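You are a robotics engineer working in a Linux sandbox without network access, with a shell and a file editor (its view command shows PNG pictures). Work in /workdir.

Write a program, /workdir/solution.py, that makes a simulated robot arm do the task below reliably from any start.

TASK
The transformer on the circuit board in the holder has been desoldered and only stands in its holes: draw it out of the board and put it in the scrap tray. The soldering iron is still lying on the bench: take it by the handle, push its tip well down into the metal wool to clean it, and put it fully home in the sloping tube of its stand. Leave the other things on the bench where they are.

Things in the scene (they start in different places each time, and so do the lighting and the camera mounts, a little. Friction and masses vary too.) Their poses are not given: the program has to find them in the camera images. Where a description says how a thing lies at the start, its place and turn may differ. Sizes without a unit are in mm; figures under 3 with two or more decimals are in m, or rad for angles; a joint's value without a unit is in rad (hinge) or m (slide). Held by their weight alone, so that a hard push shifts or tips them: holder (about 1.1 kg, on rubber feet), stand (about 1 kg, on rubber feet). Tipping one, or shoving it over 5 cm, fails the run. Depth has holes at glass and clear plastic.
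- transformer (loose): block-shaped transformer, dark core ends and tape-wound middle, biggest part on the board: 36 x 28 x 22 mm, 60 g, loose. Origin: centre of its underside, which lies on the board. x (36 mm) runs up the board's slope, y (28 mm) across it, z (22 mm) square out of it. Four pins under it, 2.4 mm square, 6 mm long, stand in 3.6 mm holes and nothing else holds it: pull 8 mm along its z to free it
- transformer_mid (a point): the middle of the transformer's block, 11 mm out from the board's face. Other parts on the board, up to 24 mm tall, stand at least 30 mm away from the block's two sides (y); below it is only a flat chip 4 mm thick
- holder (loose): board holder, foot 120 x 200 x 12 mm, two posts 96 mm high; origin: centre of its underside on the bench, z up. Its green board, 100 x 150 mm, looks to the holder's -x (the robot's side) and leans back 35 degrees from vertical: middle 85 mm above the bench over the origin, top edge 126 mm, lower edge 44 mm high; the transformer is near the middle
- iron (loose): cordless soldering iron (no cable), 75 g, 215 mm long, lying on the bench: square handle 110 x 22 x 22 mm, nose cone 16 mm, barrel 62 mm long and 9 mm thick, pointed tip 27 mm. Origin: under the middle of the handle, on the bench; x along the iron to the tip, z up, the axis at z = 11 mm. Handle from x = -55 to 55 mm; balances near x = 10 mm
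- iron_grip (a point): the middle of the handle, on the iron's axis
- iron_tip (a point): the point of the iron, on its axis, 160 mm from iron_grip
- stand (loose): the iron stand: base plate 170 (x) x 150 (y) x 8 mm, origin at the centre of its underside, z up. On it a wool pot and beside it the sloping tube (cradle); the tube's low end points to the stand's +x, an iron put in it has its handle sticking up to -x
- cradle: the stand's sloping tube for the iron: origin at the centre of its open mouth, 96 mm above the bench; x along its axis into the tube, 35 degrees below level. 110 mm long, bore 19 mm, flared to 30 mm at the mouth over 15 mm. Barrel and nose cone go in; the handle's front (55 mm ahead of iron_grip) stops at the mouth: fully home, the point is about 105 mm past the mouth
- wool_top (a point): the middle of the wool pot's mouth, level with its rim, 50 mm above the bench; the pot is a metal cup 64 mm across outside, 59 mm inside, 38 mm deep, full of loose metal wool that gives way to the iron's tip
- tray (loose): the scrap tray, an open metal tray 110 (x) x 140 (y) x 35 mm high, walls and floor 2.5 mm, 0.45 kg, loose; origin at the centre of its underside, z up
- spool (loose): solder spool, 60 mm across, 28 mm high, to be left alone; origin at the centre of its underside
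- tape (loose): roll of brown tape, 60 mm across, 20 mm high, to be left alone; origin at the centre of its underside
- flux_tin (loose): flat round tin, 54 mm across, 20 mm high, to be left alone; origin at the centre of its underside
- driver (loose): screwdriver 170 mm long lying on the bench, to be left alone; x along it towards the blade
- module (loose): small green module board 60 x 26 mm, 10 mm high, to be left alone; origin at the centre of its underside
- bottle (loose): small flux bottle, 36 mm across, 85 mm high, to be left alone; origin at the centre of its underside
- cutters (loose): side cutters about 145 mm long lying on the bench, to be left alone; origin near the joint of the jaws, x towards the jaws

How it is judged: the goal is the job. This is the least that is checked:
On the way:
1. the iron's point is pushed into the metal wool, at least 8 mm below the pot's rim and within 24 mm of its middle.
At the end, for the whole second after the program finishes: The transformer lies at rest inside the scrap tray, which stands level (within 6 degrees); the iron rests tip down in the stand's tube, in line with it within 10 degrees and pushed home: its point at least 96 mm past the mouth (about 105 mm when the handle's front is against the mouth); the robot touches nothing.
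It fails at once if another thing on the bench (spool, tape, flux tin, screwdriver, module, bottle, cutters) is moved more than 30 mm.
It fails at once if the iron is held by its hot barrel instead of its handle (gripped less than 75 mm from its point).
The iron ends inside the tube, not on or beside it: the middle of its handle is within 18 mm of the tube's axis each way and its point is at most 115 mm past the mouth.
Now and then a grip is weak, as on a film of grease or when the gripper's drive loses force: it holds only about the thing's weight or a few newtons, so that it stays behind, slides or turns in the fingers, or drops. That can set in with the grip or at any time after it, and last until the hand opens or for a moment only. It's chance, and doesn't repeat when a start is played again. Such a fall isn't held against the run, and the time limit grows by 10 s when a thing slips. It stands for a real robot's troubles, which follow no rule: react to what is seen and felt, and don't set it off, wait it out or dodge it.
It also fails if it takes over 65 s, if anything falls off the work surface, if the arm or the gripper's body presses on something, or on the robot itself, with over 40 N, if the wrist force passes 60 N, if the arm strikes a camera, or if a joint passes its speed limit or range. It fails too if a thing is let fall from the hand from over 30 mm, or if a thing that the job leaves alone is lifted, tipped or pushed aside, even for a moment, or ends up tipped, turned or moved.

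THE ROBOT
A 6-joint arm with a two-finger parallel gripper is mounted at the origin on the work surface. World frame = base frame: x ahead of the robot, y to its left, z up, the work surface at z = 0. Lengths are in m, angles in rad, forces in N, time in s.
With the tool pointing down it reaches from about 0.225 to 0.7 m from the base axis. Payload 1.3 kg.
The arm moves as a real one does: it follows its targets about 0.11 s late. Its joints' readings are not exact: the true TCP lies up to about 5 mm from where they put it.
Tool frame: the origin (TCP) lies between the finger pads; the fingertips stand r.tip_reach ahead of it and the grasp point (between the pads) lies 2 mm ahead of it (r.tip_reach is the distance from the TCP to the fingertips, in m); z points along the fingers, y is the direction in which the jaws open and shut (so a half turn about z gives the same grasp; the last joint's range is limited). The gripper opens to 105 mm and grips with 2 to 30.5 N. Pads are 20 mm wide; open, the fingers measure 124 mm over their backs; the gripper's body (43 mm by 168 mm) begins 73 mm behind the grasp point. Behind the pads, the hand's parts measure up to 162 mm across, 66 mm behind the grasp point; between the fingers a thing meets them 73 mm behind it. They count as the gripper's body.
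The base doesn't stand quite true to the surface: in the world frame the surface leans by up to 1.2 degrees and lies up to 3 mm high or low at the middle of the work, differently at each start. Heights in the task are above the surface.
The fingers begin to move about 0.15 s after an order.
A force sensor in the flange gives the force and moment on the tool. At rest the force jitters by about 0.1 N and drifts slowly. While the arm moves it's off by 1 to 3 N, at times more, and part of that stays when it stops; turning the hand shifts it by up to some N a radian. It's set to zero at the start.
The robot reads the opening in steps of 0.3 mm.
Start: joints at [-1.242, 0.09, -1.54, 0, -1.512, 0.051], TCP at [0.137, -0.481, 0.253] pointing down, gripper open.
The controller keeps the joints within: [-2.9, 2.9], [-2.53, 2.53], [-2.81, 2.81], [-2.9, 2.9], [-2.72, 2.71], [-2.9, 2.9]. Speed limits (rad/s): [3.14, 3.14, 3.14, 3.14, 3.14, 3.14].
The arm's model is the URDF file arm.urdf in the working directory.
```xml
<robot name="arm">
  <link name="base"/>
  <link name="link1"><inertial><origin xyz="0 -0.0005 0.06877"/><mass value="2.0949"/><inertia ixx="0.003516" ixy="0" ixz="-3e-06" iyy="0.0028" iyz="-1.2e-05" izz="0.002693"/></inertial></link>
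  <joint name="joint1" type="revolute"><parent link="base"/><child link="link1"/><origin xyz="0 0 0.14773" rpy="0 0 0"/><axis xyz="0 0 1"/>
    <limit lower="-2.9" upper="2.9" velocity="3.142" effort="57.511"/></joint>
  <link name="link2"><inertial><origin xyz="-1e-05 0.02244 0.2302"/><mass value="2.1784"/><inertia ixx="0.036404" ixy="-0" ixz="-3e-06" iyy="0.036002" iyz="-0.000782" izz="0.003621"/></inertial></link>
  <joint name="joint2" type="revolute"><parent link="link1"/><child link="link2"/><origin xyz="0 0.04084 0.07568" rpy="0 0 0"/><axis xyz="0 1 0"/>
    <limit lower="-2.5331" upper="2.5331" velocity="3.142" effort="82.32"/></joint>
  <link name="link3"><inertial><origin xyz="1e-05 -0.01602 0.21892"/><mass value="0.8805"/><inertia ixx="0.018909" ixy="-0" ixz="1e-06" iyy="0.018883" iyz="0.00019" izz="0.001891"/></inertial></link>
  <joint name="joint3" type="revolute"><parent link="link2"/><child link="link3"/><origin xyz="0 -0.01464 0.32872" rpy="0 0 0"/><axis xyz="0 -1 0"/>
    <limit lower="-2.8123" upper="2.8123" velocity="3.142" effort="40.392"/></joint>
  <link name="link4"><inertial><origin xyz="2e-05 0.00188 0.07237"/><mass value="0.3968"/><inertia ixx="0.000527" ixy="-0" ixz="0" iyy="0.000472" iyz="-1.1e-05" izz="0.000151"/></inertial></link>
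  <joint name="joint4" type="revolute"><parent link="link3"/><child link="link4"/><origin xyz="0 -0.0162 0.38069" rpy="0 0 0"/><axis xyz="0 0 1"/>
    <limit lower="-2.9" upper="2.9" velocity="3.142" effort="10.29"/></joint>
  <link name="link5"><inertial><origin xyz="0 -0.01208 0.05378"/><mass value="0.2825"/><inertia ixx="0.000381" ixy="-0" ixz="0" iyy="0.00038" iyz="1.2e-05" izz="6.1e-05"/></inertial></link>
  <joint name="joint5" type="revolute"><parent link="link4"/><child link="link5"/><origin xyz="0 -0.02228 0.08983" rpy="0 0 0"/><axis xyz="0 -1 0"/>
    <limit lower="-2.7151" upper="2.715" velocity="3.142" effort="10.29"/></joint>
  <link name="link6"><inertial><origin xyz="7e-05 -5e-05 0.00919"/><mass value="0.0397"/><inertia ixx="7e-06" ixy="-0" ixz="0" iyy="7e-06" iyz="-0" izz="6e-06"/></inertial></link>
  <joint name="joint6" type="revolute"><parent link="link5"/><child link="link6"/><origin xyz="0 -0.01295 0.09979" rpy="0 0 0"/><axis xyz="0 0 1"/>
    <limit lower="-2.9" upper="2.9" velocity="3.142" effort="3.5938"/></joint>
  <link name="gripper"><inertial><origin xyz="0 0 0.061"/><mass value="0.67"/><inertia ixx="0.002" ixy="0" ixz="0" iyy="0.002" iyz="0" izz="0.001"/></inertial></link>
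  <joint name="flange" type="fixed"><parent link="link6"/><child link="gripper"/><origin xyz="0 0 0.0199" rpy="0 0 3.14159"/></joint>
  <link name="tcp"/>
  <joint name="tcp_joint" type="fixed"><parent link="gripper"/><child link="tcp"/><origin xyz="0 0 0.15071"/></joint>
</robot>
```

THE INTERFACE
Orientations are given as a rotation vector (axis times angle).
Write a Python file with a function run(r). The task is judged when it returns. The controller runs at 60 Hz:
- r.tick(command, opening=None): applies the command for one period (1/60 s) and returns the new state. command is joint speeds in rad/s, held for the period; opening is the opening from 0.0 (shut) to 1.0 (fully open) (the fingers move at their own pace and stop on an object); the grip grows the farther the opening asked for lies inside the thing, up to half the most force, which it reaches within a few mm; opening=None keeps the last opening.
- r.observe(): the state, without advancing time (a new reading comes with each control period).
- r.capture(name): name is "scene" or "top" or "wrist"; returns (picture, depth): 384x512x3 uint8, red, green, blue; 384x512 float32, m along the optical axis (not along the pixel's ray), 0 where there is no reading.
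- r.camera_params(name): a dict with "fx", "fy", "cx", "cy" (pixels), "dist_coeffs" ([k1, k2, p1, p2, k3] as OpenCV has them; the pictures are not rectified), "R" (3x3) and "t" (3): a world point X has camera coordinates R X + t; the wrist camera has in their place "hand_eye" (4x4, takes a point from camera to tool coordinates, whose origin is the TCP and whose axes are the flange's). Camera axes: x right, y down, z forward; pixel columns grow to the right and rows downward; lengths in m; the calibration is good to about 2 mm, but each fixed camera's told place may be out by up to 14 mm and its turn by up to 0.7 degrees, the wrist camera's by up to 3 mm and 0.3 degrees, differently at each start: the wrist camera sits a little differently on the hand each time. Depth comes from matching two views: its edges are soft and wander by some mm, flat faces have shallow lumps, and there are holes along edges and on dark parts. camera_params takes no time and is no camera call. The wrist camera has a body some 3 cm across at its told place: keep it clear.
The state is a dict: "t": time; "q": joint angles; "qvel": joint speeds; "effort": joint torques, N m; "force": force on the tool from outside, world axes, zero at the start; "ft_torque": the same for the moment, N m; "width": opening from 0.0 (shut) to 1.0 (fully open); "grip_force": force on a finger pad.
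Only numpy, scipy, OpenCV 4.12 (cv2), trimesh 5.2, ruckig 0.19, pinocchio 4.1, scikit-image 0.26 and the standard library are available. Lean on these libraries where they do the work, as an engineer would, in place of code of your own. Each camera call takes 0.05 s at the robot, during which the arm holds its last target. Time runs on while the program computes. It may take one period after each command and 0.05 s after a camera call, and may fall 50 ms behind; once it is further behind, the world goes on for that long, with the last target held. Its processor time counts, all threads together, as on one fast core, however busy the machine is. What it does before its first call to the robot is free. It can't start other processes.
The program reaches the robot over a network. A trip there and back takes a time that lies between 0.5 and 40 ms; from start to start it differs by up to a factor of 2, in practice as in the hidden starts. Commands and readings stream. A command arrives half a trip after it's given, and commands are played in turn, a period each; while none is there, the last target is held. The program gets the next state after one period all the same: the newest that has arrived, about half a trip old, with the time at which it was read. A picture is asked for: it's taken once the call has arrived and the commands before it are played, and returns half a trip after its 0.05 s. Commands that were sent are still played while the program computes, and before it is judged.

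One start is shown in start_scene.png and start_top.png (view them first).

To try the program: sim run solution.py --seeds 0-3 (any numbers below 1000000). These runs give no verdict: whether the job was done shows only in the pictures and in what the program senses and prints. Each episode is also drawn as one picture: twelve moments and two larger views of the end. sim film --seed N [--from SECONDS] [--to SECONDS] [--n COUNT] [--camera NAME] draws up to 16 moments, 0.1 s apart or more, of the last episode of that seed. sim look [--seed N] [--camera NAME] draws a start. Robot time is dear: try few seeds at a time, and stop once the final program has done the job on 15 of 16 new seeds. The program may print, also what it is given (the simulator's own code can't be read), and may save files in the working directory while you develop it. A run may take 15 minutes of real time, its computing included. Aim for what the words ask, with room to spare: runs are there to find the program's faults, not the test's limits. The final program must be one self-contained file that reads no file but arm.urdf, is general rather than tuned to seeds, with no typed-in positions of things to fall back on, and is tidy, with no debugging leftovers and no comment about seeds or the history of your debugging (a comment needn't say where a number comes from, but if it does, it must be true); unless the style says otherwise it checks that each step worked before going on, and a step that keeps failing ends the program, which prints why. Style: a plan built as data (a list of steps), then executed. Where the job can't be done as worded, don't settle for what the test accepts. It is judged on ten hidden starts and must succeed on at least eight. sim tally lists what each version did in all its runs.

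View /workdir/start_scene.png

View /workdir/start_top.png

```bash
cd /workdir; ls -la; sim --help; sim run --help; sim look --help; sim film --help; nproc; python3 -V; python3 -c "import matplotlib"
```

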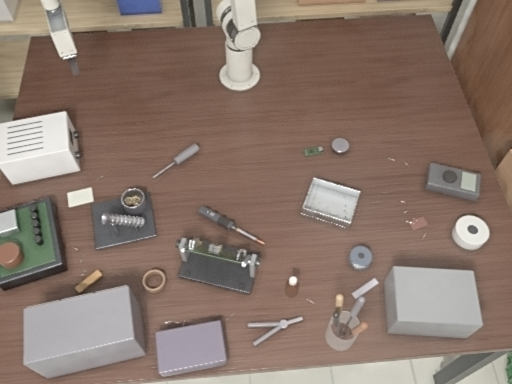

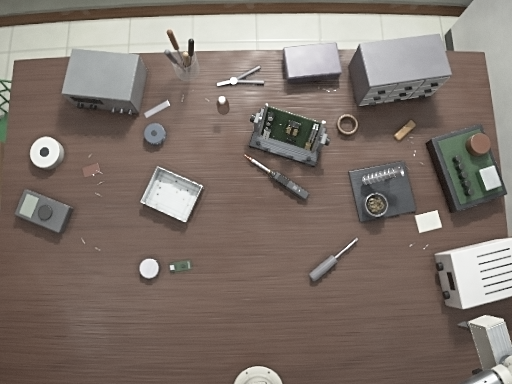

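```text
total 528
drwxr-xr-x  3 agent agent   4096 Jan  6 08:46 .
drwxr-xr-x 23 root  root    4096 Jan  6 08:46 ..
-rw-r--r--  1 agent agent   3019 Jan  1  1970 arm.urdf
drwxr-xr-x  2 agent agent   4096 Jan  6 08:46 pics
-rw-r--r--  1 agent agent 257005 Jan  1  1970 start_scene.png
-rw-r--r--  1 agent agent 264131 Jan  1  1970 start_top.png
usage: sim [-h] {run,look,film,tally} ...

positional arguments:
  {run,look,film,tally}

options:
  -h, --help            show this help message and exit
usage: sim run [-h] [--seeds SEEDS] [--film] program

positional arguments:
  program

options:
  -h, --help     show this help message and exit
  --seeds SEEDS
  --film
usage: sim look [-h] [--seed SEED] [--camera CAMERA]

options:
  -h, --help       show this help message and exit
  --seed SEED
  --camera CAMERA
usage: sim film [-h] [--seed SEED] [--from START] [--to STOP] [--n N]
                [--camera CAMERA]

options:
  -h, --help       show this help message and exit
  --seed SEED
  --from START
  --to STOP
  --n N
  --camera CAMERA
4
Python 3.13.15
Traceback (most recent call last):
  File "<string>", line 1, in <module>
    import matplotlib
ModuleNotFoundError: No module named 'matplotlib'
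```

```bash
cd /workdir; for s in 0 1 2 3 4 5; do sim look --seed $s --camera top; done; sim look --seed 0 --camera wrist; sim look --seed 0;  ls pics; sim tally
```

```text
picture: /workdir/pics/look_1.png
picture: /workdir/pics/look_2.png
picture: /workdir/pics/look_3.png
picture: /workdir/pics/look_4.png
picture: /workdir/pics/look_5.png
picture: /workdir/pics/look_6.png
picture: /workdir/pics/look_7.png
picture: /workdir/pics/look_8.png
look_1.png
look_2.png
look_3.png
look_4.png
look_5.png
look_6.png
look_7.png
look_8.png
no runs yet
```

```bash
cd /workdir; python3 -c "
import cv2,numpy as np
im=[cv2.imread(f'pics/look_{i}.png') for i in range(1,9)]
print([i.shape for i in im])
cv2.imwrite('m.png',np.vstack([np.hstack(im[0:3]),np.hstack(im[3:6]),np.hstack([im[6],im[7],im[7]*0])]))"
```

View /workdir/m.png

```text
[(384, 512, 3), (384, 512, 3), (384, 512, 3), (384, 512, 3), (384, 512, 3), (384, 512, 3), (384, 512, 3), (384, 512, 3)]
```

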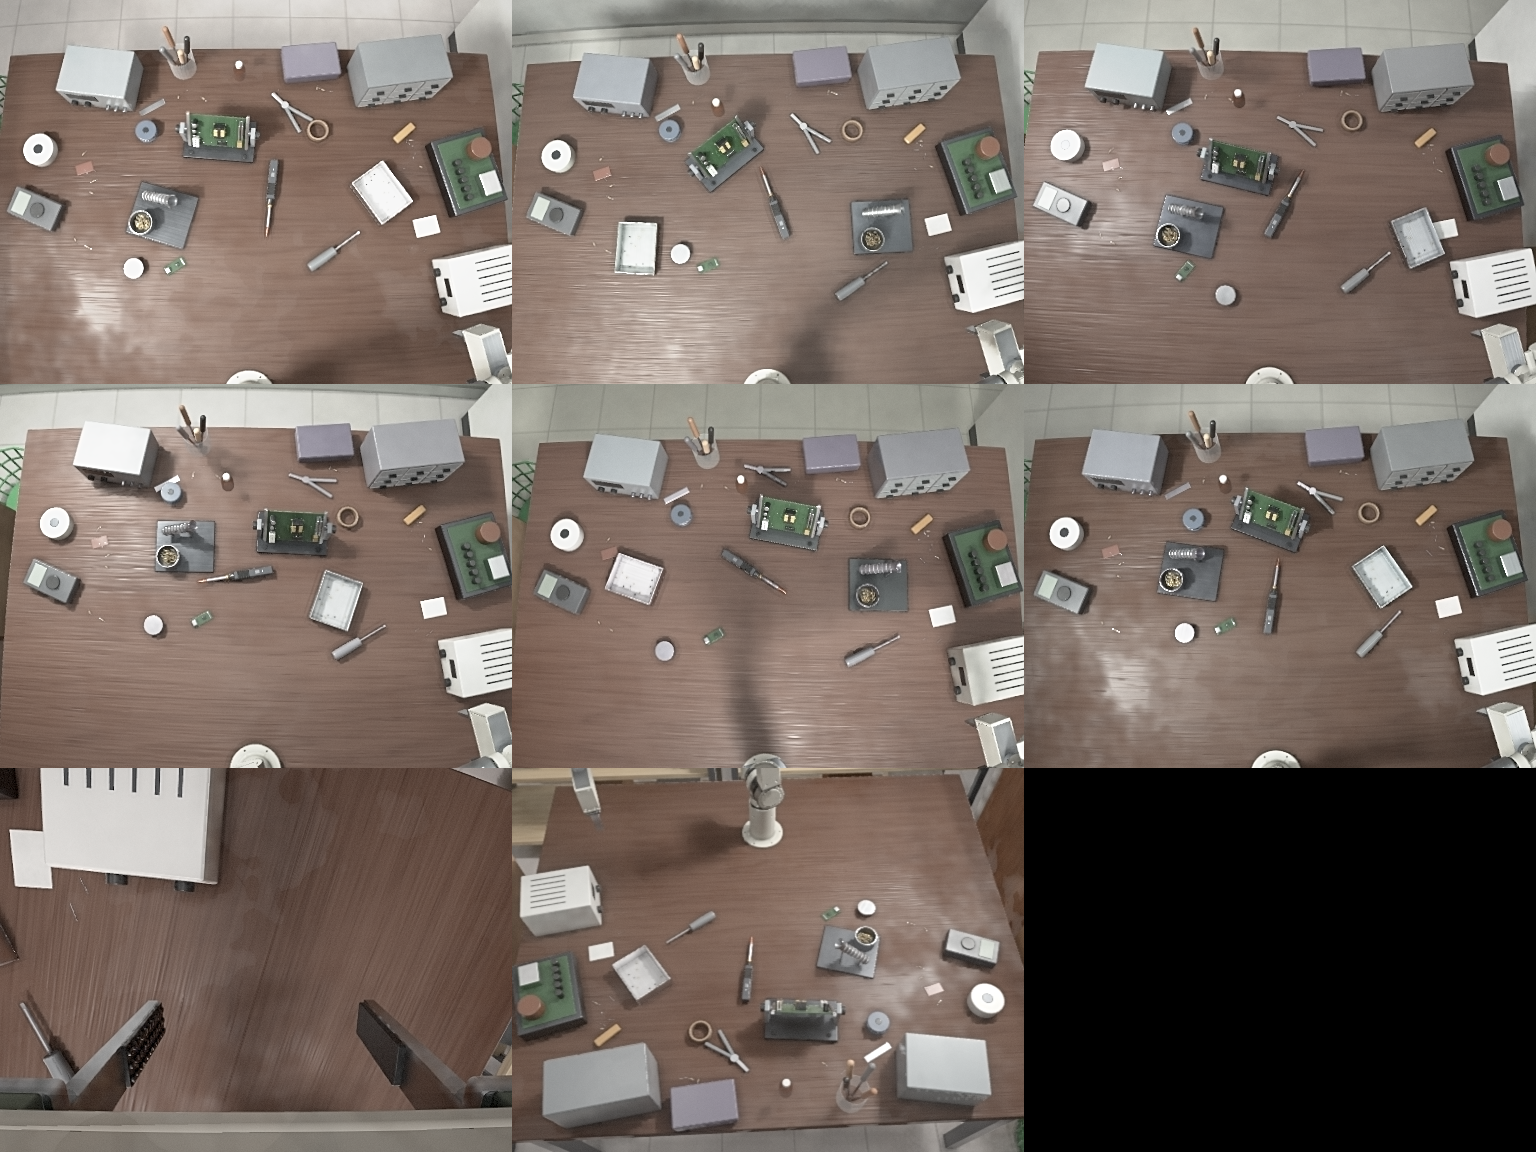

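```bash
cd /workdir; mkdir -p data dev; cat > dev/dump.py <<'E'
import pickle,time,os,glob
import numpy as np
def run(r):
    d={'s':r.observe()}
    for n in('top','scene','wrist'):
        d[n]=r.capture(n)+(r.camera_params(n),)
    k=len(glob.glob('/workdir/data/start_*.pkl'))
    pickle.dump(d,open(f'/workdir/data/start_{time.time():.3f}.pkl','wb'))
    print(r.tip_reach,d['s'],[d[n][2] for n in('top','scene','wrist')],r.observe()['t'],[a for a in dir(r) if a[0]!='_'])
E
time sim run dev/dump.py --seeds 0-1; ls data pics
```

```text
seed 0: ran (1.52 s)
  peaks (forces smoothed over 0.04 s; joint_speed as a share of its limit): {'wrist_N': 0.02, 'joint_speed': 0.0}
  printed:
    0.014 {'t': 0.0, 'q': array([-1.24250282e+00,  9.09374430e-02, -1.54187655e+00,  1.19555703e-04,
           -1.51150492e+00,  5.04834679e-02]), 'qvel': array([ 0.00090371, -0.00078627, -0.00193846, -0.00108569, -0.00116862,
           -0.00032981]), 'effort': array([-3.62591428e-02, -9.08945100e+00,  8.27130814e+00, -3.39421332e-01,
            1.50200124e-02,  1.94333214e-03]), 'force': array([0., 0., 0.]), 'ft_torque': array([-2.95309417e-05, -4.15509784e-04,  2.51346190e-04]), 'grip_force': 0.0, 'width': 0.9988577955454025} [{'fx': 440.4642437009904, 'fy': 440.4642437009904, 'cx': 253.49411523199586, 'cy': 184.3280350652829, 'dist_coeffs': array([-0.13969453,  0.        ,  0.        ,  0.        ,  0.        ]), 'R': array([[-0.01299636, -0.99986638, -0.0099154 ],
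           [-0.98612844,  0.01445755, -0.16535318],
           [ 0.16547444,  0.00762887, -0.98618457]]), 't': array([-0.00648506,  0.57141472,  1.13901494])}, {'fx': 501.20576632543725, 'fy': 501.20576632543725, 'cx': 257.80366461682416, 'cy': 193.6071976389527, 'dist_coeffs': array([-0.00192806,  0.        ,  0.        ,  0.        ,  0.        ]), 'R': array([[ 0.05193122,  0.99843301,  0.02084869],
           [ 0.87049309, -0.03502535, -0.4909328 ],
           [-0.48943328,  0.04364338, -0.87094794]]), 't': array([-0.03595796, -0.42512077,  1.74122383])}, {'fx': 287.45596018512055, 'fy': 287.45596018512055, 'cx': 255.90779512739957, 'cy': 194.21187089953614, 'dist_coeffs': array([-0.03039567,  0.        ,  0.        ,  0.        ,  0.        ]), 'hand_eye': array([[ 1.28061905e-04, -9.66354873e-01, -2.57212448e-01,
             6.77854685e-02],
           [ 9.99999402e-01,  4.03099842e-04, -1.01657470e-03,
            -3.48456867e-03],
           [ 1.08605421e-03, -2.57212164e-01,  9.66354347e-01,
            -1.31347758e-01],
           [ 0.00000000e+00,  0.00000000e+00,  0.00000000e+00,
             1.00000000e+00]])}] 0.2083 ['IKError', 'camera_params', 'capture', 'observe', 'tick', 'tip_reach']
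seed 1: ran (1.51 s)
  peaks (forces smoothed over 0.04 s; joint_speed as a share of its limit): {'wrist_N': 0.01, 'joint_speed': 0.0}
  printed:
    0.014 {'t': 0.0, 'q': array([-1.24250993e+00,  9.09440820e-02, -1.53981602e+00,  1.03015243e-04,
           -1.51150119e+00,  5.05037473e-02]), 'qvel': array([-0.00042637,  0.00043847, -0.00083121, -0.00020973,  0.00169343,
            0.00181981]), 'effort': array([ 1.52314637e-01, -1.16869525e+01,  1.01915961e+01, -3.12802593e-01,
            1.47530161e-02,  4.49904044e-03]), 'force': array([0., 0., 0.]), 'ft_torque': array([0.00481599, 0.00321048, 0.00181472]), 'grip_force': 0.0, 'width': 0.9988577955454025} [{'fx': 440.4642437009904, 'fy': 440.4642437009904, 'cx': 253.49411523199586, 'cy': 184.3280350652829, 'dist_coeffs': array([-0.13969453,  0.        ,  0.        ,  0.        ,  0.        ]), 'R': array([[-0.01975524, -0.99977231, -0.00806635],
           [-0.98714087,  0.02078442, -0.1584958 ],
           [ 0.15862737,  0.00483151, -0.9873267 ]]), 't': array([0.02226761, 0.55808876, 1.1589928 ])}, {'fx': 501.20576632543725, 'fy': 501.20576632543725, 'cx': 257.80366461682416, 'cy': 193.6071976389527, 'dist_coeffs': array([-0.00192806,  0.        ,  0.        ,  0.        ,  0.        ]), 'R': array([[ 0.09035955,  0.99588516,  0.00692052],
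           [ 0.85644647, -0.0741577 , -0.51088167],
           [-0.50826626,  0.0520901 , -0.85962319]]), 't': array([-0.06378343, -0.43731986,  1.71249811])}, {'fx': 287.45596018512055, 'fy': 287.45596018512055, 'cx': 255.90779512739957, 'cy': 194.21187089953614, 'dist_coeffs': array([-0.03039567,  0.        ,  0.        ,  0.        ,  0.        ]), 'hand_eye': array([[ 1.28061905e-04, -9.66354873e-01, -2.57212448e-01,
             6.77853259e-02],
           [ 9.99999402e-01,  4.03099842e-04, -1.01657470e-03,
            -3.48263029e-03],
           [ 1.08605421e-03, -2.57212164e-01,  9.66354347e-01,
            -1.31353311e-01],
           [ 0.00000000e+00,  0.00000000e+00,  0.00000000e+00,
             1.00000000e+00]])}] 0.2 ['IKError', 'camera_params', 'capture', 'observe', 'tick', 'tip_reach']
2 run
data:
start_1799225429.904.pkl
start_1799225429.971.pkl

pics:
look_1.png
look_2.png
look_3.png
look_4.png
look_5.png
look_6.png
look_7.png
look_8.png

real	0m2.694s
user	0m0.021s
sys	0m0.008s
```

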